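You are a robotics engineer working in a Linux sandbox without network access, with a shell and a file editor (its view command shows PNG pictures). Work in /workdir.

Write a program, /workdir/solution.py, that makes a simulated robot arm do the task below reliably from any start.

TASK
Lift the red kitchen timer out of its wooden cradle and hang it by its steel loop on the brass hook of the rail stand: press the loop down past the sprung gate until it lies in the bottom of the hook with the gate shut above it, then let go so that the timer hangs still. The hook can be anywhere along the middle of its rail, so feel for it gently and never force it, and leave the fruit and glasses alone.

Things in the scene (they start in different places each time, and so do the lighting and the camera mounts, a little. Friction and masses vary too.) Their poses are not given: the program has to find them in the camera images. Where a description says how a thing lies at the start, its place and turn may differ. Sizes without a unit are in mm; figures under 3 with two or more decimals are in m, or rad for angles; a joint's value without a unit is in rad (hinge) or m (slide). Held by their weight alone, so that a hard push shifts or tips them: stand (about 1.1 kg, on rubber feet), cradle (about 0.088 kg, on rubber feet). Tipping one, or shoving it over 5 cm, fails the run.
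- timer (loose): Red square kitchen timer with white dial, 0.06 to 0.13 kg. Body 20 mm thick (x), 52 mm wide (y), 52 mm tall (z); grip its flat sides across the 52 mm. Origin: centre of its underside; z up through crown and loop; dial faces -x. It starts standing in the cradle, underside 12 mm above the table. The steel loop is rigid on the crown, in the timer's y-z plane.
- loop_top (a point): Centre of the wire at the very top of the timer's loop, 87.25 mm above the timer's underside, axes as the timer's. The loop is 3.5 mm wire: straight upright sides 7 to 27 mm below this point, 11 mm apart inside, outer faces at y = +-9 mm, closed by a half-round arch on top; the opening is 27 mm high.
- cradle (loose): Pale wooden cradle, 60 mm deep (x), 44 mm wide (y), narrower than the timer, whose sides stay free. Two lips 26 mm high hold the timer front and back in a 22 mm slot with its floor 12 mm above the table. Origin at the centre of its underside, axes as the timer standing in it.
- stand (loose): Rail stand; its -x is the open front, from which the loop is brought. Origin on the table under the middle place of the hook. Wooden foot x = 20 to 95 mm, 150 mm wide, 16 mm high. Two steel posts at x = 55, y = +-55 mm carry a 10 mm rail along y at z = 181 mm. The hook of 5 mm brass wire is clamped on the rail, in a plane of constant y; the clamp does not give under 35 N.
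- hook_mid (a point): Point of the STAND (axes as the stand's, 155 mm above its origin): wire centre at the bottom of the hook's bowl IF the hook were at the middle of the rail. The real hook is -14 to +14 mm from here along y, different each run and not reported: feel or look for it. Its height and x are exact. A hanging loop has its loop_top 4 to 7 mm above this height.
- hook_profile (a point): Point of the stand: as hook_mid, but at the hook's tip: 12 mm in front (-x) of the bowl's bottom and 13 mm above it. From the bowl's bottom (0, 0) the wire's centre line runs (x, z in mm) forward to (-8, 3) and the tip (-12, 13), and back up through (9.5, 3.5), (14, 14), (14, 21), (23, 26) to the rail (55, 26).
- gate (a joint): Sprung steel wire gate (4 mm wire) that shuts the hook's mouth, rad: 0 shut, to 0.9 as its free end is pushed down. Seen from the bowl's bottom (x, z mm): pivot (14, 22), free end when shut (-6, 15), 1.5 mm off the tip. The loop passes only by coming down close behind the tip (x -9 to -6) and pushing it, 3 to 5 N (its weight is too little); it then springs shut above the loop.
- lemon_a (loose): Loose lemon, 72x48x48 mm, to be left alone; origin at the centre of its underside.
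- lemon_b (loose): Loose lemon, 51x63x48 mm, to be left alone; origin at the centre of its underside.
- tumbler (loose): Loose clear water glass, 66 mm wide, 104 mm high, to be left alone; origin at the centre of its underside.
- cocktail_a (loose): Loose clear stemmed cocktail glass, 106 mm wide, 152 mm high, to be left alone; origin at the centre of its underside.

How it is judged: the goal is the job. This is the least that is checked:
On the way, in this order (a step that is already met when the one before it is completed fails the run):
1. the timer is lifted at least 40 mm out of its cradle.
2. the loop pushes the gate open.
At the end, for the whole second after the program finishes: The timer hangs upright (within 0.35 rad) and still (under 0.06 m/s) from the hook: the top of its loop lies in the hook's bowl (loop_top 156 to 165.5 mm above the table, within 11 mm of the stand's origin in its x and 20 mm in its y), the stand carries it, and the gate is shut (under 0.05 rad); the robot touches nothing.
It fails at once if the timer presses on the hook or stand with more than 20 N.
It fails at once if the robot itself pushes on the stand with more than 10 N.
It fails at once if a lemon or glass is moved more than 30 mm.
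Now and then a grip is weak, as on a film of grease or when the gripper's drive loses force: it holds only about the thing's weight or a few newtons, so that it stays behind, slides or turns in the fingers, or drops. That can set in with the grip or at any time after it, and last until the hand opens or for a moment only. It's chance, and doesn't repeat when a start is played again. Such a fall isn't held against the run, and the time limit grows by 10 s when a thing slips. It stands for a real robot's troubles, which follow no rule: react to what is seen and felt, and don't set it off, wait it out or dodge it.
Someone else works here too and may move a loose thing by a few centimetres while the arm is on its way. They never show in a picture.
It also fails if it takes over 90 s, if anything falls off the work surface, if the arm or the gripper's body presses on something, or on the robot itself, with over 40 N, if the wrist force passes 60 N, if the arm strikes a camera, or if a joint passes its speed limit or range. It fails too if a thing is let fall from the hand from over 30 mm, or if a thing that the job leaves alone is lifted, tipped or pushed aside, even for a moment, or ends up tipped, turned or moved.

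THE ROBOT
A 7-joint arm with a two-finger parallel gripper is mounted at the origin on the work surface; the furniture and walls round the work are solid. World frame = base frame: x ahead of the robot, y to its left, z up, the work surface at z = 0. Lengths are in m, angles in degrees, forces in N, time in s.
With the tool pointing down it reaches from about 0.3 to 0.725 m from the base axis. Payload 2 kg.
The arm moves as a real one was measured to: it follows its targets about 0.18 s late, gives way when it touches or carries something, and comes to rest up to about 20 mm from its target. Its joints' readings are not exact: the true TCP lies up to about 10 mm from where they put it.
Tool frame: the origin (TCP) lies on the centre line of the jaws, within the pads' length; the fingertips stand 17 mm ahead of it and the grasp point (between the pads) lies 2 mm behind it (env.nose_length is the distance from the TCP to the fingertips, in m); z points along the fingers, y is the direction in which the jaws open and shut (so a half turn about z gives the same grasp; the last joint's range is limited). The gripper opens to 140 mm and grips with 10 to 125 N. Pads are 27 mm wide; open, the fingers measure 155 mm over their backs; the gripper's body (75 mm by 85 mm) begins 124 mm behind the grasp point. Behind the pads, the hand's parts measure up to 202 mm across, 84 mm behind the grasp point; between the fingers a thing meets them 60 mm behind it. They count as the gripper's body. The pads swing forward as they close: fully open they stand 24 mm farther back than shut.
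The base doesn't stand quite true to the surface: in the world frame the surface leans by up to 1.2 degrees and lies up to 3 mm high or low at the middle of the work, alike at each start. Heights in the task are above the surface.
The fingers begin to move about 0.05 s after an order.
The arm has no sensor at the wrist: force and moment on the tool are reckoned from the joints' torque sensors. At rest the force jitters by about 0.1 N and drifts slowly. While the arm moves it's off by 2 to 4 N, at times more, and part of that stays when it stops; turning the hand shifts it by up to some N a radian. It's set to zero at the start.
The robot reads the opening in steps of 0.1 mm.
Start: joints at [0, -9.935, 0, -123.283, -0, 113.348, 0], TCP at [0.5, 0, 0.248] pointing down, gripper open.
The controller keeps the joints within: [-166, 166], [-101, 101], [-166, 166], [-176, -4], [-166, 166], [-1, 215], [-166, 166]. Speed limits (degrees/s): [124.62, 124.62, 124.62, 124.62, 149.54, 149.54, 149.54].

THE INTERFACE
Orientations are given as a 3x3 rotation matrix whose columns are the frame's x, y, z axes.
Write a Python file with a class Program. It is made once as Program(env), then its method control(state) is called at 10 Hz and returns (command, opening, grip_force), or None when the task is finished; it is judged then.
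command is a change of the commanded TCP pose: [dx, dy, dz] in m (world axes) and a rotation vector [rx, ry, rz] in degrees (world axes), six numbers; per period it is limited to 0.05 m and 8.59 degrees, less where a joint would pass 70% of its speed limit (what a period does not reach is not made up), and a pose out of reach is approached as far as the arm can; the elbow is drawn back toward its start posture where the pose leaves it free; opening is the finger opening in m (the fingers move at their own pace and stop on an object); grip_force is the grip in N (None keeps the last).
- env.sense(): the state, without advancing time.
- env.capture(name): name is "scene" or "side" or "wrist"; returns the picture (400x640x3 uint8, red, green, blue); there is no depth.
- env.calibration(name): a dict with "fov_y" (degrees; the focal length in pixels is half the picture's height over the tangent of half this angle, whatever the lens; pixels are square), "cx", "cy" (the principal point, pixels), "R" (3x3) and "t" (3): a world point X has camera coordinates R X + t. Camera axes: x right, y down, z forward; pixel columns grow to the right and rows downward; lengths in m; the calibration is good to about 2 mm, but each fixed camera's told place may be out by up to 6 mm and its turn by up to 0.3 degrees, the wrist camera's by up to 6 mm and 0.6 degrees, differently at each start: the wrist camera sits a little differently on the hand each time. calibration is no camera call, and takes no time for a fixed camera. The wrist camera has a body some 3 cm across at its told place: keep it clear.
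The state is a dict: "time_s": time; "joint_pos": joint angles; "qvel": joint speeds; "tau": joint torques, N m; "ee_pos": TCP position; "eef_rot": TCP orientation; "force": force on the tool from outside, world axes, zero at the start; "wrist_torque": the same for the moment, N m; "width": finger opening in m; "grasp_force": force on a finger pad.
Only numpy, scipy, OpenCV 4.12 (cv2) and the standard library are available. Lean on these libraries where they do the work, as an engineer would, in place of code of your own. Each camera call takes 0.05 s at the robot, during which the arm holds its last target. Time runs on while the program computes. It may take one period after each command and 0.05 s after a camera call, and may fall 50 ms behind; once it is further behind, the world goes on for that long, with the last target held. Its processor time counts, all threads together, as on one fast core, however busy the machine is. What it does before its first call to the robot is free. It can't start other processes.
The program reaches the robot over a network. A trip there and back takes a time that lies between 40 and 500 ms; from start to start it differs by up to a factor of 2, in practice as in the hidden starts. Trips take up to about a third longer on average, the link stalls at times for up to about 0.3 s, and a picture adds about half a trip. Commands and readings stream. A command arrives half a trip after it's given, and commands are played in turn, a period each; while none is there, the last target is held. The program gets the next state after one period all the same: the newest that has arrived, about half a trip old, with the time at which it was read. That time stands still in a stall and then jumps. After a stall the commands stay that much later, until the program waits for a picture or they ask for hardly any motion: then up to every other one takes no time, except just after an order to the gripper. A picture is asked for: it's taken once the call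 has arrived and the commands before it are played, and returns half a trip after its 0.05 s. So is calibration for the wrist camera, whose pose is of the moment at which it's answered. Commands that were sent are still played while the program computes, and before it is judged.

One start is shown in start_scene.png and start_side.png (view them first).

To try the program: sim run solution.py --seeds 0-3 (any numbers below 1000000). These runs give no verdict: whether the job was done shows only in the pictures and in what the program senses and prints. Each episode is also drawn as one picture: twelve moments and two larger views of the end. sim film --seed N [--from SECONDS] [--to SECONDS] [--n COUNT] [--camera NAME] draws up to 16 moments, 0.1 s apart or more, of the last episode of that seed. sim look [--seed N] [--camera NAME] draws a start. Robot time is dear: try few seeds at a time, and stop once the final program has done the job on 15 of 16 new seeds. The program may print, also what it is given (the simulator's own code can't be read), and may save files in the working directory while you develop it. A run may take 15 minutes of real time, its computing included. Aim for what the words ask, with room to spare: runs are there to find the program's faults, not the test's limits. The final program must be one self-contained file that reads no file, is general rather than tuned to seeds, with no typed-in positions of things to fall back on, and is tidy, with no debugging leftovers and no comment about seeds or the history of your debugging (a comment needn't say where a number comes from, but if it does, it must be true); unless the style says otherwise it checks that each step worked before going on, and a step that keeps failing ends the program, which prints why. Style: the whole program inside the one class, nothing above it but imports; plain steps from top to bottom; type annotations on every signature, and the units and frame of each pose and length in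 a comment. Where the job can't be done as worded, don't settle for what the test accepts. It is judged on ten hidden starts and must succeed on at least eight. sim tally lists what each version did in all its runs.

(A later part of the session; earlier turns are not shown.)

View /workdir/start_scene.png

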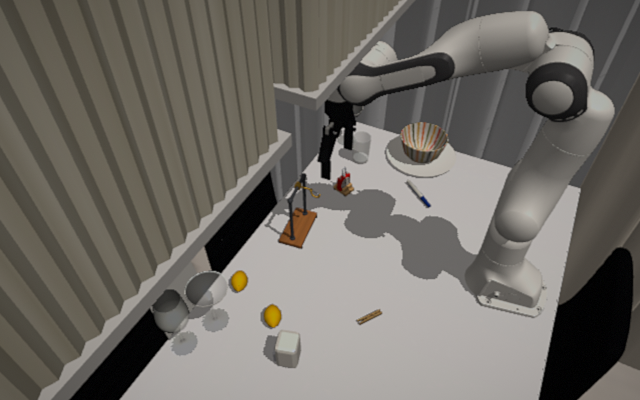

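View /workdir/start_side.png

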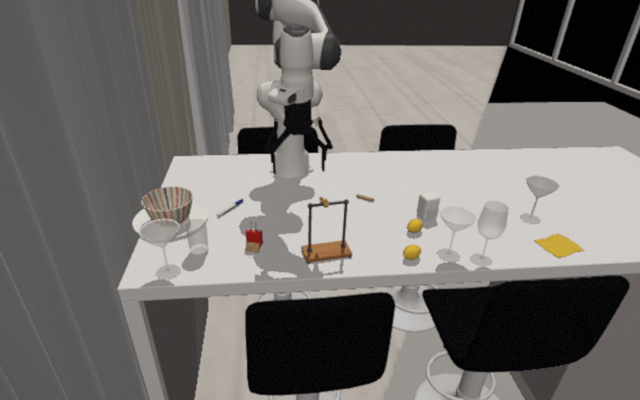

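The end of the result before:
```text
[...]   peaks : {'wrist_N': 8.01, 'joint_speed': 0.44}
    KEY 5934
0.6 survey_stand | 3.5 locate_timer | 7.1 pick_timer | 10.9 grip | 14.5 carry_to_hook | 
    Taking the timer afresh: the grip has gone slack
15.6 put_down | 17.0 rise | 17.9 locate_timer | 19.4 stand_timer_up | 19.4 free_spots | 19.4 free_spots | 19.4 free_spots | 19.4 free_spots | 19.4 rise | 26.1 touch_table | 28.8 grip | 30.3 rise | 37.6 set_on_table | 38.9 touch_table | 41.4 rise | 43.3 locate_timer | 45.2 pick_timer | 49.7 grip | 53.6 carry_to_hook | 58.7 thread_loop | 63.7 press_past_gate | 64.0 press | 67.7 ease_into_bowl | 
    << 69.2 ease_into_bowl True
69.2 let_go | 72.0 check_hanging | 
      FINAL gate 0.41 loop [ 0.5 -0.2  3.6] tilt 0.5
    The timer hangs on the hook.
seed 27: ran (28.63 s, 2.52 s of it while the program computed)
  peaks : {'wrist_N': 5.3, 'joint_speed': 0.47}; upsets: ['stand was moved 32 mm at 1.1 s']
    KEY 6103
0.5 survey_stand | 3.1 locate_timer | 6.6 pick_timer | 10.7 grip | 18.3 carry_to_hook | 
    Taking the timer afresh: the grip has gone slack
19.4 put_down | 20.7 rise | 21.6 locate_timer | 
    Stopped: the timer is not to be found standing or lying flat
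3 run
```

```bash
cd /workdir && awk 'length>120{print FILENAME": "FNR": "length}' solution.py; cat solution.py | sed -n 1,330p
```

```bash
cd /workdir && sed -n 330,660p solution.py
```

```bash
cd /workdir && sed -n 660,980p solution.py
```

```text
solution.py: 407: 121
solution.py: 440: 123
solution.py: 585: 127
solution.py: 853: 122
import itertools
from collections import deque
from typing import Any, Callable, Generator, NamedTuple

import cv2
import numpy as np
from scipy.spatial.transform import Rotation


class Program:
    """Takes the timer from its cradle and hangs it on the gated hook.

    Lengths are in m and angles in rad unless marked. A pose is a 4x4 matrix, in the world frame
    unless marked. The hook frame has the stand's axes and its origin at the wire's centre in the
    bottom of the bowl. The steps are generators that yield one command per period; see run().
    """

    Steps = Generator[tuple, None, Any]
    Part = tuple[str, np.ndarray, float]  # a rounded hull: colour ("" only hides), points, radius (m, own frame)

    class Failure(Exception):
        """The job cannot go on."""

    class Slip(Exception):
        """The grip has failed and the timer has to be taken afresh."""

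    class View(NamedTuple):
        maps: dict[str, np.ndarray]  # one picture per colour
        focal: float  # pixels
        centre: np.ndarray  # pixels
        from_world: np.ndarray  # world frame to camera frame
        tool: np.ndarray  # TCP pose when the picture was taken

    PERIOD = 0.1  # s
    GRIP = 70.0  # N
    SLIP = 0.002  # m, a smaller change of the timer's place in the hand is noise
    OPEN = 0.09  # m, jaws on the way to and from the timer
    WIDE = 0.14  # m, jaws out of the camera's way
    TILT = np.radians(15)  # the hand leans back so that it clears the hook and sees the dial
    TRAVEL = 0.26  # m, TCP above the table: a held timer clears the stand
    LOOP = np.array([0, 0, 0.08725])  # m, timer frame: top of the loop
    BODY = np.array([0, 0, 0.026])  # m, timer frame: middle of the body
    GRASP = np.array([0, 0, 0.032])  # m, timer frame: where the TCP goes
    THREAD = 0.0225  # m, hook frame: height of the loop's top at which the tip passes through it
    HOOK_HEIGHT = 0.155  # m, bowl above the stand's origin
    FLANGE = 0.227  # m, from the flange to the TCP
    LINKS = np.array([(0, 0.333, 0), (0, 0, -90), (0, 0.316, 90), (0.0825, 0, 90), (-0.0825, 0.384, -90),
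                      (0, 0, 90), (0.088, 0, 90)])  # Denavit-Hartenberg a (m), d (m), alpha (degrees)
    JOINT_RANGE = np.array([(-166, -101, -166, -176, -166, -1, -166), (166, 101, 166, -4, 166, 215, 166)])  # degrees
    FRICTION = np.array([0.4, 0.9, 0.4, 0.7, 0.55, 0.68, 0.29])  # N m, dry friction of each joint
    JOINT_SPRING = np.diag([40, 30, 50, 25, 35, 25, 10])  # N m/rad
    FLANGE_SPRING = np.diag([400, 400, 400, 15, 15, 15])  # N/m and N m/rad, in parallel with the joints'
    ANGLES = np.linspace(0, 2 * np.pi, 32, endpoint=False)
    COMPASS = np.c_[np.cos(ANGLES), np.sin(ANGLES)]

    def __init__(self, env: Any) -> None:
        self.env = env
        self.wrist = env.calibration("wrist")
        self.state = env.sense()
        self.mount = self.pose(self.wrist["R"], self.wrist["t"]) @ self.tool()  # tool frame to wrist camera frame
        self.command = self.tool()  # TCP pose last sent to the arm
        self.goals = deque([self.tool()], maxlen=5)  # TCP poses wanted in the last periods
        self.trim = np.zeros(6)  # integral term, world axes: m and rad
        self.elapsed = 0.0  # s between the last two states
        self.opening = self.WIDE  # m
        self.table = 0.0  # m, world z of the table as the wrist camera sees it
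        self.stand: np.ndarray | None = None  # pose
        self.hook_y = 0.0  # m, stand frame: the hook's place on the rail
        self.cradle: np.ndarray | None = None  # m, world frame
        self.timer: np.ndarray | None = None  # pose in which the timer was last seen at rest
        self.dial = True  # False when the timer's back faces the hand and stands in for its -x side
        self.held: np.ndarray | None = None  # timer's pose in the tool frame while it is gripped
        self.watch_grip = False  # whether a slack grip breaks off the present move
        self.slips = 0  # seen since the jaws closed
        self.steps = self.run()

    def control(self, state: dict) -> tuple | None:
        self.elapsed = state["time_s"] - self.state["time_s"]
        self.state = state
        return next(self.steps, None)

    # ------------------------------------------------------------------ the job

    def run(self) -> Steps:
        """The whole job, from top to bottom."""
        try:
            self.find_things()
            yield from self.survey_stand()
            for _ in range(5):
                try:
                    yield from self.locate_timer()
                    if self.timer[2, 2] < 0.5:  # it lies flat after a fall
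                        yield from self.stand_timer_up()
                        yield from self.locate_timer()
                    yield from self.pick_timer()
                    yield from self.carry_to_hook()
                    yield from self.thread_loop()
                    yield from self.press_past_gate()
                    break
                except self.Slip as slip:
                    print("Taking the timer afresh:", slip)
                    yield from self.put_down()
            else:
                raise self.Failure("the grip keeps failing")
            yield from self.let_go()
            yield from self.check_hanging()
            print("The timer hangs on the hook.")
        except self.Failure as failure:
            print("Stopped:", failure)

    def find_things(self) -> None:
        """Rough poses of the stand and the timer from the fixed cameras."""
        self.spot_timer()
        self.cradle = self.timer[:3, 3]
        self.spot_stand()

    def survey_stand(self) -> Steps:
        """Measures the stand and the hook's place on the rail with the wrist camera."""
        # TCP, m, stand frame; a held timer hides the stand unless the hand is right above it
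        for point in [(-0.03, 0, 0.235), (-0.045, 0, 0.19)] if self.held is None else [(0.05, 0, 0.27)]:
            for _ in range(3):
                yield from self.travel(self.hand_at(self.stand, point, self.TILT))
                yield from self.wait(0.5)
                stand = self.find_stand(self.look("wrist"))
                if stand is not None:
                    self.stand, self.table = stand, stand[2, 3]
                    break
                self.spot_stand()
            else:
                raise self.Failure("the wrist camera does not show the stand")

    def locate_timer(self) -> Steps:
        """Measures the timer from above with the wrist camera."""
        self.opening = self.OPEN
        for _ in range(3):
            tilt, heights = self.grasp_tilt(), (0.12, 0.17, 0.22)  # rad; m above the grasp
            hovers = [self.hand_at(self.timer, self.GRASP + (0, 0, up), tilt) for up in heights]
            yield from self.travel(max(hovers, key=lambda pose: min(self.clearance(pose), 0.03)))
            yield from self.wait(0.5)
            timer = self.find_timer(self.look("wrist"))
            if timer is not None:
                self.timer = timer
                return
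            self.spot_timer()
        raise self.Failure("the timer is not to be found standing or lying flat")

    def pick_timer(self) -> Steps:
        """Comes down on the standing timer, grips its sides and lifts it."""
        for height, tolerance in ((0.065, 0.007), (0.0, 0.004)):  # m, above the grasp
            for _ in range(3):
                yield from self.move(self.hand_at(self.timer, self.GRASP + (0, 0, height), self.grasp_tilt()), 0.08)
                yield from self.settle(tolerance / 2)
                view = self.look("wrist")
                timer = self.track_timer(view, self.timer)
                timer = self.find_timer(view) if timer is None else timer
                if timer is None or timer[2, 2] < 0.9:
                    raise self.Slip("it no longer stands where it did")
                self.timer = timer
                miss = self.twist(self.tool(), self.hand_at(timer, self.GRASP + (0, 0, height), 0))
                if np.linalg.norm(miss[:3]) < tolerance and abs(miss[5]) < 0.12:
                    break
                if np.linalg.norm(miss[:2]) > 0.012 and height == 0:
                    raise self.Slip("it has been moved")
            else:
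                raise self.Failure("the hand does not line up with the timer")
        yield from self.grip()
        for rise in (0.01, 0.05):  # m; after the first the cradle's lips still guide the timer
            yield from self.move(self.shifted(self.goals[-1], (0, 0, rise)), 0.05)
            yield from self.wait(0.3)
            self.check_grip()

    def grip(self) -> Steps:
        """Closes the jaws on the timer; opens and closes them again if they do not bite."""
        for _ in range(3):
            self.opening = 0.0
            yield from self.wait(1.1)
            if self.grip_is_firm():
                self.held = np.linalg.inv(self.tool()) @ self.timer
                self.measure_hold(self.look("wrist"))
                self.watch_grip, self.slips = True, 0
                return
            yield from self.release()
        raise self.Slip("the jaws do not hold it")

    def grip_is_firm(self) -> bool:
        """Whether the jaws are the timer's width (m) apart and press as ordered."""
        return 0.045 < self.state["width"] < 0.055 and self.state["grasp_force"] > 0.7 * self.GRIP

    def release(self) -> Steps:
        """Opens the jaws."""
        self.opening, self.held, self.watch_grip = self.OPEN, None, False
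        yield from self.wait(0.8)

    def measure_hold(self, view: View) -> float:
        """Measures the timer's pose in the hand; returns how far (m) it has slipped since the last time."""
        before = view.tool @ self.held
        timer = None
        for turn in (0, 0.35, -0.35, 0.7, -0.7, 1.1, -1.1, 1.5, -1.5):  # rad, about the jaws' axis
            if timer is None and self.state["width"] > 0.04:
                spin = self.pose(Rotation.from_euler("y", turn).as_matrix(), (0, 0, 0))
                timer = self.track_timer(view, view.tool @ spin @ self.held)
        if timer is None:
            raise self.Slip("it is not seen in the hand")
        self.held = np.linalg.inv(view.tool) @ timer
        return max(np.linalg.norm(self.apply(timer, p) - self.apply(before, p)) for p in (self.LOOP, self.BODY))

    def hold_is_usable(self) -> bool:
        """Whether the timer sits deep and straight enough in the jaws to be hung."""
        body = self.apply(self.held, self.BODY)  # m, tool frame
        return abs(body[0]) < 0.014 and -0.012 < body[2] < 0.022 and -0.05 < self.held_tilt() < 0.48

    def held_tilt(self) -> float:
        """The hand's tilt when the held timer is upright."""
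        return np.arctan2(self.held[2, 0], -self.held[2, 2])

    def check_grip(self) -> View:
        """Looks at the held timer. One slip that has stopped is put up with."""
        while True:
            view = self.look("wrist")
            slip = self.measure_hold(view)
            self.slips += slip > self.SLIP
            if self.slips > 1 or not self.hold_is_usable():
                raise self.Slip("it slides in the fingers")
            if slip <= self.SLIP:
                return view

    def see_hook(self, view: View) -> bool:
        """Refines the stand's pose from what shows round the held timer; False if it is not where it was."""
        stand, hook_y, hook = self.stand, self.hook_y, self.hook()
        self.stand, share = self.fit(view, self.stand_parts, stand, (0.003, 0.004, 0.008, 0.0003), self.screens(view))
        moved = np.linalg.norm(self.twist(hook, self.hook())[:3])  # m
        if moved < 0.005 and share.get("brass", 0) > 0.35 and share.get("wood", 1) > 0.8:
            return True
        self.stand, self.hook_y = stand, hook_y
        return False

    def carry_to_hook(self) -> Steps:
        """Brings the timer in front of the hook; measures the stand again if it has been moved."""
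        for _ in range(3):
            yield from self.travel(self.loop_at((-0.068, 0, 0.05)))  # m, hook frame
            yield from self.wait(0.5)
            if self.see_hook(self.check_grip()):
                return
            yield from self.survey_stand()
        raise self.Failure("the hook is not where the stand puts it")

    def thread_loop(self) -> Steps:
        """Lines the loop up in front of the hook's tip and passes it over the tip, to above the gate."""
        for _ in range(6):
            self.watch_grip = True
            yield from self.move(self.loop_at((-0.024, 0, self.THREAD)), 0.05)  # m, hook frame
            yield from self.settle(0.0015)
            if not self.see_hook(self.check_grip()):
                yield from self.carry_to_hook()
                continue
            _, y, z = self.loop_place()  # m, hook frame
            if abs(y) > 0.002 or abs(z - self.THREAD) > 0.002:
                continue
            self.watch_grip = False  # should the grip fail from here on, the hook catches the timer
            yield from self.move(self.loop_at((-0.0065, 0, self.THREAD)), 0.012)  # m, hook frame
            yield from self.settle(0.002, 1.0)
            view = self.look("wrist")
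            slipped = self.measure_hold(view) > self.SLIP
            if self.see_hook(view) and self.loop_is_threaded():
                if slipped:
                    yield from self.regrip_on_gate()
                return
            if slipped:
                raise self.Slip("it slides in the fingers")
        raise self.Failure("the loop does not go over the hook's tip")

    def press_past_gate(self) -> Steps:
        """Presses the loop down until it lies in the bowl and the gate no longer bears on it."""
        unloaded = yield from self.feel()  # N
        for _ in range(4):
            yield from self.press(unloaded)
            view = self.look("wrist")
            slipped = self.measure_hold(view) > self.SLIP or not self.grip_is_firm()
            self.see_hook(view)
            x, _, z = self.loop_place()  # m, hook frame
            if self.loop_is_threaded():
                if slipped:
                    yield from self.regrip_on_gate()
            elif x > -0.009 and z <= 0.009:
                if (yield from self.ease_into_bowl(unloaded)):
                    return
            else:
                raise self.Slip("the loop has come off the hook's tip")
        if self.loop_is_threaded():
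            raise self.Failure("the loop does not pass the gate")
        print("The loop is down in the hook but still feels loaded; looking at it with the jaws open.")

    def ease_into_bowl(self, unloaded: float) -> Steps:
        """Holds the loop just over the bowl's bottom; True if it gets there and no gate pushes it up."""
        yield from self.move(self.shifted(self.goals[-1], self.loop_way((-0.001, 0, 0.0065))), 0.01)  # m, hook frame
        yield from self.settle(0.0015, 2.0)
        load = (yield from self.feel()) - unloaded  # N
        view = self.look("wrist")
        self.measure_hold(view)
        self.see_hook(view)
        x, y, z = self.loop_place()  # m, hook frame
        return bool(load < 2.0 and abs(x) < 0.006 and abs(y) < 0.004 and z < 0.01)

    def press(self, unloaded: float) -> Steps:
        """Lowers the loop close behind the tip until it meets the bowl or the load passes 8 N, then eases off."""
        trim, z = self.trim, self.loop_place()[2]  # m, hook frame
        for _ in range(70):
            z = max(z - 0.0007, self.loop_place()[2] - 0.007, 0.002)
            x = np.interp(z, (0.004, 0.01), (-0.005, -0.007))
            yield self.servo(self.loop_at((x, 0, z)), True)
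            if self.state["force"][2] - unloaded > 8 or self.loop_place()[2] < 0.0045 or not self.grip_is_firm():
                break
        self.hold_here(trim)
        yield from self.wait(0.5)

    def regrip_on_gate(self) -> Steps:
        """Lets the timer hang between the hook's tip and the gate for a moment and grips it afresh."""
        notch = np.array([-0.009, 0, 0.017])  # m, hook frame
        yield from self.move(self.shifted(self.goals[-1], self.loop_way(notch)), 0.01)
        yield from self.settle(0.0015, 1.0)
        self.measure_hold(self.look("wrist"))
        if not self.loop_is_threaded():
            raise self.Slip("it slides in the fingers")
        grasp = self.GRASP + (0, self.held[1, 3], 0)  # m, timer frame; keeps the jaws centred as they were
        yield from self.release()
        yield from self.wait(0.5)
        timer = self.track_timer(self.look("wrist"), self.hook() @ self.turned(0, notch - self.LOOP))
        if timer is None:
            raise self.Slip("it has come off the hook")
        self.timer = timer
```

```text
        self.timer = timer
        yield from self.move(self.hand_at(timer, grasp, self.TILT), 0.03)
        yield from self.settle(0.002, 1.5)
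        yield from self.grip()
        self.watch_grip = False

    def let_go(self) -> Steps:
        """Opens the jaws, backs off and turns the hand to see the gate from the side."""
        yield from self.release()
        yield from self.move(self.hand_at(self.hook(), (-0.06, 0, -0.02), self.TILT), 0.06)  # m, hook frame
        aside = self.hook() @ self.turned(0.5 * np.sign(self.stand[1, 3]))  # swings the hand to the table's middle
        yield from self.move(self.hand_at(aside, (-0.05, 0, 0.02), self.TILT))  # m, turned hook frame
        self.opening = self.WIDE

    def check_hanging(self) -> Steps:
        """Waits until the timer is still, and checks that it hangs in the bowl under the shut gate."""
        last = None
        for _ in range(8):
            yield from self.wait(0.5)
            view = self.look("wrist")
            self.stand, _ = self.fit(view, self.stand_parts, self.stand, (0.006, 0.01, 0.01, 0.0003),
                                     reaches=(12, 7, 4, 3, 2))
            timer = self.track_timer(view, self.hanging())
            if timer is None:
                continue
            timer = np.linalg.inv(self.hook()) @ timer  # hook frame
            if last is not None and np.linalg.norm(self.twist(last, timer)[:3]) < 0.002:
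                x, y, z = self.apply(timer, self.LOOP)  # m, hook frame
                if max(abs(x), abs(y)) > 0.008 or z > 0.01 or timer[2, 2] < np.cos(0.25):
                    raise self.Failure("the timer does not hang upright in the bowl")
                if self.bowl_showing(view) < 0.12:
                    raise self.Failure("the gate seems to be held open")
                return
            last = timer
        raise self.Failure("the timer is not seen hanging still")

    # ------------------------------------------------------------------ after a slip

    def put_down(self) -> Steps:
        """Puts the timer down if it is still in the hand, opens the jaws and clears off."""
        self.watch_grip, placed = False, False
        try:
            if self.held is not None:
                self.measure_hold(self.look("wrist"))
                yield from self.lower_timer()
                placed = self.timer[2, 2] > 0.95
        except self.Slip:
            pass  # it has fallen
        yield from self.release()
        yield from self.rise(0.13)  # m above the table
        if not placed:
            yield from self.wait(0.5)
            self.spot_timer()

    def rise(self, height: float) -> Steps:
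        """Straight up until the TCP is at least a height above the table."""
        goal = self.goals[-1]
        yield from self.move(self.shifted(goal, (0, 0, max(0, self.table + height - goal[2, 3]))), 0.12)

    def lower_timer(self) -> Steps:
        """Lowers the timer back where it stood if it has hardly left, else onto a free spot of the table."""
        foot = (self.tool() @ self.held)[:3, 3]  # m, world frame
        way = self.timer[:3, 3] - foot
        if np.linalg.norm(way[:2]) < 0.005 and foot[2] < self.table + 0.026:
            yield from self.move(self.shifted(self.tool(), way), 0.03)
            yield from self.wait(0.4)
            return
        x, y, z = self.loop_place()  # m, hook frame
        if x > -0.02 and np.hypot(y, z) < 0.04:  # back off the hook first
            if x > -0.012:
                yield from self.move(self.shifted(self.goals[-1], self.loop_way((x, y, self.THREAD))), 0.015)
                yield from self.settle(0.002, 1.0)
            yield from self.move(self.shifted(self.goals[-1], -0.035 * self.stand[:3, 0]), 0.03)
        spot = next(self.free_spots(self.heading(self.tool()), self.state["ee_pos"]), None)
        if spot is None:
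            raise self.Failure("there is no room to put the timer down")
        yield from self.rise(0.1)  # m above the table
        yield from self.travel(self.hand_at(spot, (0, 0, 0.09), np.clip(self.held_tilt(), -0.4, 0.4)))  # m, spot's frame
        yield from self.set_on_table()

    def free_spots(self, yaw: float, near: np.ndarray) -> Generator[np.ndarray, None, None]:
        """Upright poses on the table, nearest first, where the timer can be gripped clear of stand and cradle."""
        places = itertools.product(np.arange(0.4, 0.61, 0.04), np.linspace(-0.18, 0.18, 10))  # m, world frame
        for place in sorted(places, key=lambda p: np.linalg.norm(p - near[:2])):
            spot = self.turned(yaw, (*place, self.table))
            if np.linalg.norm(place - self.cradle[:2]) > 0.11 and all(
                    self.clearance(self.hand_at(spot, (0, 0, up), self.TILT)) > 0.03 for up in (0.03, 0.09, 0.15)):
                yield spot

    def set_on_table(self) -> Steps:
        """Lowers the held timer until it meets the table."""
        yield from self.wait(0.4)
        self.measure_hold(self.look("wrist"))
        corners = self.block("", (-10, -26, 0), (10, 26, 52), 0)[1]  # m, timer frame
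        gap = self.apply(self.tool() @ self.held, corners)[:, 2].min() - self.table  # m, world z
        yield from self.move(self.shifted(self.tool(), (0, 0, 0.006 - gap)), 0.06)
        yield from self.touch_table()
        self.timer = self.tool() @ self.held

    def touch_table(self) -> Steps:
        """Creeps down until the hand feels the table, 25 mm at most, and rests there."""
        yield from self.wait(0.3)
        unloaded, trim = (yield from self.feel()), self.trim
        for _ in range(25):
            yield self.servo(self.shifted(self.goals[-1], (0, 0, -0.001)), True)
            if self.state["force"][2] - unloaded > 3.5:
                break
        self.hold_here(trim)

    def stand_timer_up(self) -> Steps:
        """Grips the lying timer from its loop's end, turns it upright and stands it on the table (offsets: m, world z)."""
        grasp, spot = self.plan_righting()
        yield from self.rise(self.TRAVEL)
        yield from self.move(self.above(self.timer @ grasp))
        yield from self.move(self.shifted(self.timer @ grasp, (0, 0, 0.05)))
        yield from self.settle(0.003, 1.0)
        timer = self.track_timer(self.look("wrist"), self.timer)
        if timer is None:
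            raise self.Slip("it no longer lies where it did")
        self.timer, self.opening = timer, 0.075
        yield from self.move(self.shifted(timer @ grasp, (0, 0, 0.004)), 0.06)
        yield from self.touch_table()
        yield from self.move(self.shifted(self.goals[-1], (0, 0, 0.006)), 0.02)
        yield from self.grip()
        self.watch_grip = False
        yield from self.rise(self.TRAVEL)
        upright = spot @ np.linalg.inv(self.held)
        yield from self.move(self.above(upright))
        yield from self.move(self.shifted(upright, (0, 0, 0.04)))
        yield from self.settle(0.003, 1.0)
        yield from self.set_on_table()
        yield from self.release()
        yield from self.rise(self.TRAVEL)

    def above(self, pose: np.ndarray) -> np.ndarray:
        """The TCP pose at travelling height."""
        return self.shifted(pose, (0, 0, self.table + self.TRAVEL - pose[2, 3]))

    def plan_righting(self) -> tuple[np.ndarray, np.ndarray]:
        """A grasp (TCP pose in the timer's frame) and an upright pose between which the arm can turn the timer."""
        spots = [spot for yaw in (1.5, -1.5, 1.1, -1.1)
                 for spot in itertools.islice(self.free_spots(yaw, np.array([0.5, 0.1 * np.sign(yaw)])), 0, 12, 2)]
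        for tilt, flip in itertools.product(np.radians([55, 62, 48]), (0, np.pi)):
            grasp = self.hand_at(np.eye(4), (-0.012, 0, 0.032), tilt) @ self.turned(flip)  # m, timer frame
            pick = self.timer @ grasp
            way = [self.above(self.tool()), self.above(pick), pick, self.above(pick)]
            joints = self.rehearse(self.state["joint_pos"], way)
            for spot in spots if joints is not None else ():
                place = spot @ grasp
                if self.rehearse(joints, [self.above(place), place]) is not None:
                    return grasp, spot
        raise self.Failure("the timer has fallen where the arm cannot stand it up")

    def rehearse(self, joints: np.ndarray, poses: list[np.ndarray]) -> np.ndarray | None:
        """The joints (degrees) after straight moves through TCP poses; None if the arm cannot make them safely."""
        for goal in poses:
            start = self.kinematics(joints, self.FLANGE)[0]
            way = self.twist(start, goal)
            for s in np.linspace(0, 1, int(np.linalg.norm(way * (25, 25, 25, 6, 6, 6))) + 2)[1:]:
                target = self.nudged(start, way * s)
                for _ in range(3):
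                    reached, jacobian = self.kinematics(joints, self.FLANGE)
                    miss = self.twist(reached, target)
                    joints = joints + np.degrees(np.linalg.pinv(jacobian, 0.02) @ miss)
                wrist = self.apply(target, (0, 0, -0.3))  # m, world frame
                if (np.linalg.norm(miss) > 0.003 or (joints < self.JOINT_RANGE[0] + 4).any()
                        or (joints > self.JOINT_RANGE[1] - 4).any() or self.clearance(target) < 0.008
                        or (abs(wrist[1]) > 0.27 and wrist[2] < 0.27)):  # tall things stand to the sides
                    return None
        return joints

    # ------------------------------------------------------------------ geometry

    @staticmethod
    def pose(rotation: np.ndarray, position: Any) -> np.ndarray:
        """A pose from a rotation matrix and a position."""
        pose = np.eye(4)
        pose[:3, :3], pose[:3, 3] = rotation, position
        return pose

    @staticmethod
    def apply(pose: np.ndarray, points: Any) -> np.ndarray:
        """Points of a pose's own frame, in the frame in which the pose is given."""
        return np.asarray(points) @ pose[:3, :3].T + pose[:3, 3]

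    def turned(self, yaw: float, position: Any = (0, 0, 0)) -> np.ndarray:
        """An upright pose."""
        return self.pose(Rotation.from_euler("z", yaw).as_matrix(), position)

    def shifted(self, pose: np.ndarray, offset: Any) -> np.ndarray:
        """The pose moved by an offset in world axes."""
        return self.pose(pose[:3, :3], pose[:3, 3] + offset)

    def nudged(self, pose: np.ndarray, twist: np.ndarray) -> np.ndarray:
        """The pose moved and turned about its origin by a twist in world axes."""
        return self.pose(Rotation.from_rotvec(twist[3:]).as_matrix() @ pose[:3, :3], pose[:3, 3] + twist[:3])

    @staticmethod
    def twist(start: np.ndarray, end: np.ndarray) -> np.ndarray:
        """Shift and rotation vector, world axes, from one pose to another."""
        turn = Rotation.from_matrix(end[:3, :3] @ start[:3, :3].T)
        return np.r_[end[:3, 3] - start[:3, 3], turn.as_rotvec()]

    def tool(self) -> np.ndarray:
        """The TCP's pose as last read."""
        return self.pose(self.state["eef_rot"], self.state["ee_pos"])

    @staticmethod
    def heading(tool: np.ndarray) -> float:
        """Yaw of an upright thing that fits the jaws at a TCP pose."""
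        return np.arctan2(tool[0, 1], -tool[1, 1])

    def hand_at(self, thing: np.ndarray, point: Any, tilt: float) -> np.ndarray:
        """TCP pose at a point of a thing's frame: jaws along its y, fingers down and tilted to its +x."""
        yaw = np.arctan2(-thing[0, 1], thing[1, 1])
        return self.pose(Rotation.from_euler("ZYX", (yaw, -tilt, np.pi)).as_matrix(), self.apply(thing, point))

    def hook(self) -> np.ndarray:
        """The hook frame's pose."""
        return self.stand @ self.turned(0, (0, self.hook_y, self.HOOK_HEIGHT))

    def hanging(self) -> np.ndarray:
        """Pose of the timer when it hangs in the bowl."""
        return self.hook() @ self.turned(0, (0, 0, 0.005) - self.LOOP)  # m, hook frame

    def loop_way(self, point: Any) -> np.ndarray:
        """Shift, world axes, that takes the held timer's loop to a point of the hook frame."""
        return self.apply(self.hook(), point) - self.apply(self.goals[-1] @ self.held, self.LOOP)

    def loop_is_threaded(self) -> bool:
        """Whether the held loop's top is behind the hook's tip and on or above the gate."""
        x, y, z = self.loop_place()  # m, hook frame
        return -0.0128 < x < 0.002 and abs(y) < 0.004 and 0.009 < z < 0.027

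    def loop_at(self, point: Any) -> np.ndarray:
        """TCP pose that holds the timer upright with the loop's top at a point of the hook frame."""
        return self.hook() @ self.turned(0, point - self.LOOP) @ np.linalg.inv(self.held)

    def loop_place(self) -> np.ndarray:
        """Top of the held timer's loop, hook frame."""
        return self.apply(np.linalg.inv(self.hook()) @ self.tool() @ self.held, self.LOOP)

    def clearance(self, tool: np.ndarray) -> float:
        """Gap between the stand and the half-open hand with its camera at a TCP pose."""
        along = np.linspace(0, 1, 12)[:, None]
        # posts, rail, hook and foot: mm, stand frame
        bars = [((55, -55, 0), (55, -55, 181)), ((55, 55, 0), (55, 55, 181)), ((55, -55, 181), (55, 55, 181)),
                ((-12, 0, 165), (55, 0, 190)), ((25, -70, 8), (25, 70, 8)), ((90, -70, 8), (90, 70, 8))]
        points = np.vstack([(1 - along) * a + along * b for a, b in bars]) / 1000
        points = self.apply(np.linalg.inv(tool) @ self.stand, points)
        boxes = [((0, 0, -0.02), (0.014, 0.06, 0.04)), ((0, 0, -0.09), (0.02, 0.09, 0.04)),
                 ((0, 0, -0.18), (0.045, 0.045, 0.055)), ((0, 0, -0.32), (0.07, 0.07, 0.085)),
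                 (np.linalg.inv(self.mount)[:3, 3], (0.02, 0.02, 0.02))]  # centres and half sizes: m, tool frame
        if self.held is not None:
            boxes.append((self.apply(self.held, self.BODY), (0.016, 0.026, 0.03)))
        return min(np.linalg.norm(np.maximum(abs(points - c) - h, 0), axis=1).min() for c, h in boxes) - 0.012  # m, half a bar

    def grasp_tilt(self) -> float:
        """The largest tilt at which the hand comes down on the timer well clear of the stand."""
        def gap(tilt: float) -> float:
            poses = [self.hand_at(self.timer, self.GRASP + (0, 0, up), tilt) for up in np.arange(0, 0.2, 0.03)]
            return min(0.025, *map(self.clearance, poses))
        return max(self.TILT * np.array([1, 2 / 3, 1 / 3, 0]), key=gap)

    # ------------------------------------------------------------------ motion

    def kinematics(self, joints: np.ndarray, ahead: float) -> tuple[np.ndarray, np.ndarray]:
        """Pose and Jacobian (world axes, per rad) of a point ahead of the flange, for joints in degrees."""
        turns = Rotation.from_euler("XZ", np.c_[self.LINKS[:, 2], joints], degrees=True).as_matrix()
        links = [self.pose(turn, turn[:, 2] * d + (a, 0, 0)) for turn, (a, d, _) in zip(turns, self.LINKS)]
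        frames = np.array(list(itertools.accumulate(links, np.matmul)))
        end = frames[-1] @ self.turned(0, (0, 0, 0.107 + ahead))
        axes = frames[:, :3, 2]
        return end, np.c_[np.cross(axes, end[:3, 3] - frames[:, :3, 3]), axes].T

    def servo(self, goal: np.ndarray, integrate: bool) -> tuple:
        """One command towards a TCP pose, with a lead that beats the joints' friction and an integral term."""
        if self.watch_grip and not self.grip_is_firm():
            raise self.Slip("the grip has gone slack")
        self.goals.append(goal)
        tool = self.tool()
        at_tcp, at_flange = (self.kinematics(self.state["joint_pos"], ahead)[1] for ahead in (self.FLANGE, 0.0))
        give = at_tcp @ np.linalg.inv(self.JOINT_SPRING + at_flange.T @ self.FLANGE_SPRING @ at_flange)  # twist per N m
        joint_error = np.linalg.pinv(at_tcp, 0.01) @ self.twist(tool, goal)
        lead = give @ (0.7 * self.FRICTION * np.clip(joint_error / np.radians(0.12), -1, 1))
        if integrate:
            rate = self.twist(tool, self.goals[0]) + 0.3 * lead
            bound = np.repeat([0.025, 0.06], 3)
            self.trim = np.clip(self.trim + min(self.elapsed, 0.15) * rate, -bound, bound)
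        step = self.twist(self.command, self.nudged(goal, self.trim + lead))
        step /= max(1, np.linalg.norm(step[:3]) / 0.04, np.linalg.norm(step[3:]) / 0.12)
        self.command = self.nudged(self.command, step)
        return np.r_[step[:3], np.degrees(step[3:])], self.opening, self.GRIP

    def move(self, goal: np.ndarray, speed: float = 0.2) -> Steps:
        """A straight, smooth move of the TCP at a mean speed in m/s."""
        start = self.goals[-1]
        way = self.twist(start, goal)
        seconds = max(np.linalg.norm(way[:3]) / speed, np.linalg.norm(way[3:]) / 0.6, 0.2)
        for s in np.linspace(0, 1, int(np.ceil(seconds / self.PERIOD)) + 1)[1:]:
            yield self.servo(self.nudged(start, way * s * s * (3 - 2 * s)), False)

    def travel(self, goal: np.ndarray) -> Steps:
        """Moves to a TCP pose, over the stand if the straight way comes close to it."""
        start = self.goals[-1]
        way = self.twist(start, goal)
        gaps = [self.clearance(self.nudged(start, way * s)) for s in np.linspace(0, 1, 16)]
        if min(gaps) < min(0.045, gaps[0] - 0.004, gaps[-1] - 0.004):
            for end in (start, goal):
                yield from self.move(self.shifted(end, (0, 0, max(0, self.table + self.TRAVEL - end[2, 3]))))
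        yield from self.move(goal)

    def wait(self, seconds: float) -> Steps:
        """Holds the present goal."""
        for _ in range(round(seconds / self.PERIOD)):
            yield self.servo(self.goals[-1], False)

    def settle(self, tolerance: float, seconds: float = 3.0) -> Steps:
        """Holds the goal until the TCP rests within the tolerance (m) or the time is up."""
        yield from self.wait(0.4)
        count = 0
        for _ in range(round(seconds / self.PERIOD)):
            error = np.linalg.norm(self.goals[-1][:3, 3] - self.state["ee_pos"])
            count = count + 1 if error < tolerance else 0
            if count == 2:
                return
            yield self.servo(self.goals[-1], True)

    def hold_here(self, trim: np.ndarray) -> None:
        """Ends a push: the present pose becomes the goal and the integral term is put back."""
        self.trim = trim
```

```text
        self.trim = trim
        self.goals.extend([self.tool()] * self.goals.maxlen)

    def feel(self) -> Steps:
        """Holds still and returns the mean upward force on the hand, N."""
        readings = []
        for _ in range(3):
            yield from self.wait(self.PERIOD)
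            readings.append(self.state["force"][2])
        return np.mean(readings)

    # ------------------------------------------------------------------ models

    @staticmethod
    def block(colour: str, low: Any, high: Any, radius: float) -> Part:
        """A box with rounded edges, from its corners in mm."""
        corners = itertools.product(*[(a + radius, b - radius) for a, b in zip(low, high)])
        return colour, np.array(list(corners)) / 1000, radius / 1000

    def drum(self, colour: str, centre: Any, axis: int, radius: float, length: float) -> Part:
        """A cylinder along an axis, from its sizes in mm."""
        ring = np.roll(np.c_[0 * self.ANGLES, self.COMPASS], axis, 1) * radius + centre
        half = np.eye(3)[axis] * length / 2
        return colour, np.r_[ring - half, ring + half] / 1000, 0.0

    @staticmethod
    def wire(colour: str, points: Any, radius: float) -> list[Part]:
        """A round wire through points, from its sizes in mm."""
        return [(colour, np.array(pair) / 1000, radius / 1000) for pair in itertools.pairwise(points)]

    def timer_parts(self) -> list[Part]:
        """The timer (mm, its own frame), sized as its outlines show in pictures; later parts hide earlier ones."""
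        arch = [(0, 7.25 * np.cos(a), 80 + 7.25 * np.sin(a)) for a in np.linspace(0, np.pi, 7)]
        return [self.block("red", (-9.85, -25.65, 0.9), (9.85, 25.65, 52), 5),
                *([self.drum("white", (-10.7, 0, 26.6), 0, 22.45, 1.4)] if self.dial else []),
                *[self.drum("white", (0, y, 53.5), 2, 3, 3) for y in (-18, 18)],
                self.drum("", (0, 0, 55), 2, 5, 6),
                *self.wire("steel", [(0, 7.25, 61), *arch, (0, -7.25, 61)], 1.75)]

    def stand_parts(self) -> list[Part]:
        """The stand (mm, its own frame); later parts hide earlier ones."""
        y = self.hook_y * 1000
        parts = [self.block("wood", (20, -75, 1.5), (95, 75, 16), 4.75)]
        for side in (-55, 55):
            parts += self.wire("steel", [(55, side, 25), (55, side, 181)], 5)
            parts += self.wire("steel", [(55, side, 181)] * 2, 8.5)
            parts += [self.drum("", (55, side, 19), 2, 9, 10)]
        profile = [(-12, 13), (-8, 3), (0, 0), (9.5, 3.5), (14, 14), (14, 21), (23, 26), (55, 26)]
        return [*parts, *self.wire("steel", [(55, -55, 181), (55, 55, 181)], 5),
                *self.wire("brass", [(x, y, 155 + z) for x, z in profile], 2.5),
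                self.drum("brass", (14, y, 177), 1, 3, 9.5),
                self.drum("brass", (55, y, 181), 1, 10.2, 12.5),
                self.drum("brass", (55, y, 192.5), 2, 4.5, 8),
                *self.wire("", [(12, y, 176.3), (-5, y, 170.3)], 2.8)]

    def screens(self, view: View) -> list[np.ndarray]:
        """Outlines, in pixels, of the palm, the fingers and the held timer."""
        half = self.state["width"] * 500  # mm, tool frame, as are the blocks
        parts = [self.block("", (-18, -40, -150), (18, 40, -128), 0)]
        for side in (-1, 1):
            for y, z, x in (((half - 1, half + 12), (-55, 20), 16), ((half - 3, half + 42), (-125, -45), 19)):
                parts.append(self.block("", (-x, side * y[0], z[0]), (x, side * y[1], z[1]), 0))
        outlines = [self.outline(view, part, view.tool)[1] for part in parts]
        timer = view.tool @ self.held
        return outlines + [self.outline(view, (c, p, r + 0.001), timer)[1] for c, p, r in self.timer_parts()]

    # ------------------------------------------------------------------ vision

    def look(self, name: str) -> View:
        """Takes a picture and splits it into maps of how strongly each colour shows; steel's is the brightness."""
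        image = self.env.capture(name).astype(np.float32)
        self.state = self.env.sense()
        if name == "wrist":
            lens, from_world = self.wrist, self.mount @ np.linalg.inv(self.tool())
        else:
            lens = self.env.calibration(name)
            from_world = self.pose(lens["R"], lens["t"])
        some = image[::8, ::8].reshape(-1, 3)
        grey = some[(some.min(1) > 50) & (some.min(1) > 0.7 * some.max(1))].sum(0) + 1
        r, g, b = cv2.split(image * (grey.mean() / grey))
        red = np.maximum(r - g - np.maximum(g - b, 0), 0)
        brass = np.maximum(g - b - 0.55 * abs(r - g), 0) * ((b > 0.28 * g) | (g < 70))  # a lemon has less blue
        maps = {"red": red, "white": -red, "wood": np.maximum(r - b, 0),
                "brass": brass, "steel": (r + g + b) / 3}
        focal = len(image) / 2 / np.tan(np.radians(lens["fov_y"]) / 2)
        return self.View(maps, focal, np.array([lens["cx"], lens["cy"]]), from_world, self.tool())

    def pixels(self, view: View, pose: np.ndarray, points: Any) -> np.ndarray:
        """Where points of a thing's frame appear in the picture."""
        seen = self.apply(view.from_world @ pose, points)
        return seen[..., :2] / seen[..., 2:] * view.focal + view.centre

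    def at_height(self, view: View, pixels: np.ndarray, height: float) -> np.ndarray:
        """World points at a height that appear at the given pixels."""
        camera = np.linalg.inv(view.from_world)
        rays = np.c_[(pixels - view.centre) / view.focal, np.ones(len(pixels))] @ camera[:3, :3].T
        return camera[:3, 3] + rays * (height - camera[2, 3]) / rays[:, 2:]

    def outline(self, view: View, part: Part, pose: np.ndarray) -> tuple[np.ndarray, np.ndarray]:
        """A part's outline as a polygon, in the camera frame and in pixels."""
        points = self.apply(view.from_world @ pose, part[1])
        points[:, 2] = np.maximum(points[:, 2], 0.02)
        reach = points[:, :2] / points[:, 2:] @ self.COMPASS.T
        normals = np.c_[self.COMPASS, -reach.max(0)]
        points = points[reach.argmax(0)] + part[2] * normals / np.linalg.norm(normals, axis=1)[:, None]
        return points, points[:, :2] / points[:, 2:] * view.focal + view.centre

    def contour(self, view: View, parts: list[Part], pose: np.ndarray, screens: Any) -> tuple[np.ndarray, ...]:
        """Visible outline points, 2 pixels apart: place in the thing's frame, pixel, outward normal, colour."""
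        outlines = [self.outline(view, part, pose) for part in parts]
        found = []
        for index, (points, polygon) in enumerate(outlines):
            if not parts[index][0]:
                continue
            sides = np.roll(polygon, -1, 0) - polygon
            lengths = np.linalg.norm(sides, axis=1) + 1e-9
            ends = np.r_[0, np.cumsum(lengths)]
            along = np.arange(1, min(ends[-1], 2000), 2.0)
            k = np.searchsorted(ends, along) - 1
            share = (along - ends[k]) / lengths[k]
            depth = 1 / ((1 - share) / points[k, 2] + share / points[(k + 1) % len(points), 2])
            found.append((polygon[k] + share[:, None] * sides[k], depth,
                          sides[k, ::-1] * (1, -1) / lengths[k, None], np.full(len(k), index)))
        pixels, depth, normals, owner = map(np.concatenate, zip(*found))
        colours = np.array([part[0] for part in parts])[owner]
        height, width = view.maps["red"].shape
        visible = ((pixels > 4) & (pixels < (width - 4, height - 4))).all(1)
        beside = pixels + normals
        for index, polygon in enumerate([polygon for _, polygon in outlines] + list(screens)):
            near = visible & (beside > polygon.min(0)).all(1) & (beside < polygon.max(0)).all(1)
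            if index < len(parts):
                near &= (owner < index) | ((owner > index) & (colours == parts[index][0]))
            outward = (np.roll(polygon, -1, 0) - polygon)[:, ::-1] * (1, -1)
            visible[near] = (beside[near] @ outward.T - (polygon * outward).sum(1)).max(1) > 1e-6
        points = np.c_[(pixels - view.centre) / view.focal, np.ones(len(depth))] * depth[:, None]
        points = self.apply(np.linalg.inv(view.from_world @ pose), points)
        return points[visible], pixels[visible], normals[visible], colours[visible]

    @staticmethod
    def edges(view: View, pixels: np.ndarray, normals: np.ndarray, colours: np.ndarray,
              reach: int) -> tuple[np.ndarray, np.ndarray]:
        """How many pixels along each normal the colour ends, and whether it does so within reach."""
        offsets = np.arange(-reach - 2, reach + 2.25, 0.5)
        probes = (pixels[:, None] + normals[:, None] * offsets[:, None]).astype(np.float32)
        values = np.zeros(probes.shape[:2], np.float32)
        for colour in set(colours):
            values[colours == colour] = cv2.remap(view.maps[colour], probes[colours == colour], None, cv2.INTER_LINEAR)
        inner, outer, offsets = values[:, :-4], values[:, 4:], offsets[2:-2]
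        drop = np.where((colours == "steel")[:, None], abs(inner - outer), inner - outer)
        merit = drop / (np.maximum(abs(inner), abs(outer)) + 20) * np.exp(-0.5 * (offsets / (reach + 1)) ** 2)
        rows, k = np.arange(len(drop)), merit[:, 2:-2].argmax(1) + 2
        found = (merit[rows, k] > 0.15) & (k > 2) & (k < len(offsets) - 3)
        for _ in range(2):
            k = np.clip(k + drop[rows[:, None], k[:, None] + (-1, 0, 1)].argmax(1) - 1, 2, len(offsets) - 3)
        before, peak, after = drop[rows, k - 1], drop[rows, k], drop[rows, k + 1]
        vertex = 0.5 * (before - after) / np.minimum(before - 2 * peak + after, -1e-3)
        return offsets[k] + 0.5 * np.clip(vertex, -1, 1), found

    def fit(self, view: View, model: Callable[[], list[Part]], guess: np.ndarray, doubt: tuple[float, ...],
            screens: Any = (), reaches: tuple[int, ...] = (7, 4, 3, 2)) -> tuple[np.ndarray, dict[str, float]]:
        """Fits a model's outline to the picture's edges; brass parts may slide along y (hook_y).

        doubt: how far the guess may be out in place (m), tilt (rad), turn about its z (rad) and hook_y (m).
        Returns the pose and, per colour, the share of the outline that lies on an edge.
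        """
        pivot = model()[-1][1].mean(0)  # m, thing's frame: the end that matters, the gate or the loop
        prior = np.repeat(doubt, (3, 2, 1, 1)) ** -2.0
        change, hook_y = np.zeros(7), self.hook_y

        def changed(x: np.ndarray) -> np.ndarray:
            turn = Rotation.from_rotvec(x[3:6]).as_matrix()
            return guess @ self.pose(turn, x[:3] + pivot - turn @ pivot)

        def misses(x: np.ndarray) -> np.ndarray:
            moved = self.pixels(view, changed(x), points + slides * (hook_y + x[6] - self.hook_y))
            return ((moved - pixels) * normals).sum(1) - offsets

        for reach in reaches:
            points, pixels, normals, colours = self.contour(view, model(), changed(change), screens)
            if len(points) < 20:
                return guess, {}
            offsets, found = self.edges(view, pixels, normals, colours, reach)
            found &= (colours != "steel") | (reach <= 3)
            slides = np.outer(colours == "brass", (0, 1, 0))
            slope = np.array([(misses(change + 1e-5 * unit) - misses(change)) / 1e-5 for unit in np.eye(7)])
            for _ in range(4):
                miss = misses(change)
                weighted = slope * found / (1 + (4 * miss / reach) ** 2)
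                change -= np.linalg.solve(weighted @ slope.T + np.diag(prior), weighted @ miss + prior * change)
            good = found & (abs(misses(change)) < 1)
            self.hook_y = hook_y + change[6]
        return changed(change), {str(colour): good[colours == colour].mean() for colour in set(colours)}

    def match(self, view: View, parts: list[Part], pose: np.ndarray, colour: str, reach: int) -> tuple[float, np.ndarray]:
        """Correlation of the picture with the parts of one colour, and the shift in pixels that gives it."""
        shape = np.zeros(view.maps[colour].shape, np.uint8)
        for part in parts:
            polygon = np.round(self.outline(view, part, pose)[1] * 8).astype(np.int32)
            cv2.fillConvexPoly(shape, polygon, int(part[0] == colour), shift=3)
        x, y, w, h = cv2.boundingRect(shape)
        if w == 0:
            return 0.0, np.zeros(2)
        rim = 6
        window = np.s_[y:y + h + 2 * (reach + rim), x:x + w + 2 * (reach + rim)]
        strength, light = (np.pad(view.maps[key], reach + rim)[window] for key in (colour, "steel"))
        scores = cv2.matchTemplate(np.minimum(3 * strength / (light + 15), 1),
                                   np.pad(shape[y:y + h, x:x + w], rim).astype(np.float32), cv2.TM_CCOEFF_NORMED)
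        _, score, _, place = cv2.minMaxLoc(scores)
        return score, np.array(place) - reach

    def slid(self, view: View, pose: np.ndarray, point: Any, shift: np.ndarray) -> np.ndarray:
        """The pose moved level so that a point of its frame moves by a shift in pixels."""
        place = self.apply(pose, point)
        return self.shifted(pose, self.at_height(view, self.pixels(view, pose, [point]) + shift, place[2])[0] - place)

    def patches(self, view: View, mask: np.ndarray, height: float) -> list[np.ndarray]:
        """Middles of the mask's largest solid patches within the arm's reach, as world points at a height."""
        solid = cv2.morphologyEx(mask.astype(np.uint8), cv2.MORPH_OPEN, np.ones((3, 3), np.uint8))
        solid = cv2.morphologyEx(solid, cv2.MORPH_CLOSE, np.ones((5, 5), np.uint8))
        _, _, stats, centres = cv2.connectedComponentsWithStats(solid)
        places, areas = self.at_height(view, centres[1:], height), stats[1:, cv2.CC_STAT_AREA]
        wanted = (places[:, 0] > 0.25) & (np.linalg.norm(places[:, :2], axis=1) < 0.8) & (areas > 15)
        return [places[i] for i in np.argsort(-areas) if wanted[i]][:3]

    def find_stand(self, view: View) -> np.ndarray | None:
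        """Searches the whole picture for the stand by its wooden foot; sets hook_y."""
        maps, foot = view.maps, self.stand_parts()[:1]
        wood = (maps["wood"] > 0.2 * maps["steel"] + 5) & (maps["brass"] < 0.27 * maps["wood"])
        for place in self.patches(view, wood & (maps["red"] < 0.6 * maps["wood"]), self.table + 0.012):
            guesses = [self.turned(yaw, (*place[:2], self.table)) @ self.turned(0, (-0.0575, 0, 0))  # m, foot to origin
                       for yaw in np.radians(np.arange(-42, 43, 6))]
            guess = max(guesses, key=lambda pose: self.match(view, foot, pose, "wood", 45)[0])
            heights = (-0.012, 0, 0.012, 0.024)  # m, world z: the table's height is not known exactly
            fits = [self.fit_stand(view, self.shifted(guess, (0, 0, up))) for up in heights]
            score, stand, hook_y = max(fits, key=lambda fit: fit[0])
            if score > 1.8:
                self.hook_y = hook_y
                return stand
        return None

    def fit_stand(self, view: View, guess: np.ndarray) -> tuple[float, np.ndarray, float]:
        """Score (3 at best), pose and hook_y of the stand, from a guess at the table's height."""
        self.hook_y, foot = 0.0, self.stand_parts()[:1]
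        guess = self.slid(view, guess, (0.0575, 0, 0.01), self.match(view, foot, guess, "wood", 45)[1])
        guess, _ = self.fit(view, lambda: foot, guess, (0.001, 0.001, 0.1, 0.01), reaches=(5, 3))
        shift = self.match(view, self.stand_parts(), guess, "brass", 30)[1]
        aside = np.linalg.inv(guess) @ self.slid(view, guess, (0.04, 0, 0.18), shift)  # m, stand frame: the clamp
        self.hook_y = np.clip(aside[1, 3], -0.014, 0.014)
        stand, share = self.fit(view, self.stand_parts, guess, (0.015, 0.01, 0.05, 0.01), reaches=(7, 4, 3, 3, 2))
        return sum(share.values()) * (stand[2, 2] > np.cos(0.05)), stand, self.hook_y

    def red_patches(self, view: View) -> list[np.ndarray]:
        """Middles of the red patches that may be the timer, world frame."""
        red = view.maps["red"]
        return self.patches(view, (red > 12) & (red > 0.7 * view.maps["wood"]), self.table + 0.03)

    def spot_timer(self) -> None:
        """Takes the timer's rough place from a fixed camera."""
        for name in ("side", "scene"):
            places = self.red_patches(self.look(name))
            if places:
                self.timer = self.turned(0, (*places[0][:2], self.table + 0.012))
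                return
        raise self.Failure("the fixed cameras do not show the timer")

    def spot_stand(self) -> None:
        """Takes the stand's rough pose from a fixed camera."""
        for name in ("side", "scene"):
            stand = self.find_stand(self.look(name))
            if stand is not None:
                self.stand = self.shifted(stand, (0, 0, self.table - stand[2, 3]))
                return
        raise self.Failure("the fixed cameras do not show the stand")

    def find_timer(self, view: View) -> np.ndarray | None:
        """Searches the whole wrist picture for the timer, standing or lying flat; sets dial."""
        # poses relative to the point of the table under a red patch, world axes
        standing = [self.turned(self.heading(view.tool) + yaw, (0, 0, 0.006)) for yaw in np.radians(range(-75, 76, 15))]
        flat = self.pose(Rotation.from_euler("y", np.pi / 2).as_matrix(), (-0.026, 0, 0.01))
        lying = [self.turned(yaw) @ flat for yaw in np.radians(np.arange(0, 360, 15))]
        for place in self.red_patches(view):
            for self.dial, poses, tries in ((True, standing, 1), (True, lying, 8), (False, standing + lying, 10)):
                guesses = [self.shifted(pose, (*place[:2], self.table)) for pose in poses]
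                guesses.sort(key=lambda pose: -self.match(view, self.timer_parts(), pose, "red", 25)[0])
                timer, score = max((self.fit_timer(view, guess) for guess in guesses[:tries]), key=lambda fit: fit[1])
                if score > 0 and max(timer[2, 2], -timer[2, 0]) > 0.94:
                    return timer
        self.dial = True
        return None

    def fit_timer(self, view: View, guess: np.ndarray) -> tuple[np.ndarray, float]:
        """The timer's pose near a guess, and a score that is 0 if its outline does not fit the picture."""
        _, shift = self.match(view, self.timer_parts(), guess, "red", 30)
        timer = self.slid(view, guess, self.BODY, shift)
        for _ in range(2):
            timer, share = self.fit(view, self.timer_parts, timer, (0.01, 0.08, 0.08, 0.01), reaches=(5, 3, 3, 2))
            body = min(share.get("red", 0), share.get("white", 0) if self.dial else 1)
            if body > 0.7:
                break
        return timer, share["red"] + share.get("steel", 0) if body > 0.5 else 0.0

    def track_timer(self, view: View, guess: np.ndarray) -> np.ndarray | None:
        """The timer's pose near a guess, or None if it is not there."""
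        timer, score = self.fit_timer(view, guess)
        return timer if score > 0 else None

    def bowl_showing(self, view: View) -> float:
        """How much brass shows, relative to the hook's stem, where a held-down gate would cover the bowl."""
        def brass(start: tuple, end: tuple) -> float:  # m, hook frame
            pixels = self.pixels(view, self.hook(), np.linspace(start, end, 10)).astype(np.float32)
            return cv2.remap(view.maps["brass"], pixels[None], None, cv2.INTER_LINEAR).mean()
        return brass((0.0096, 0, 0.0132), (0.0062, 0, 0.0064)) / (brass((0.023, 0, 0.026), (0.04, 0, 0.026)) + 1)
```

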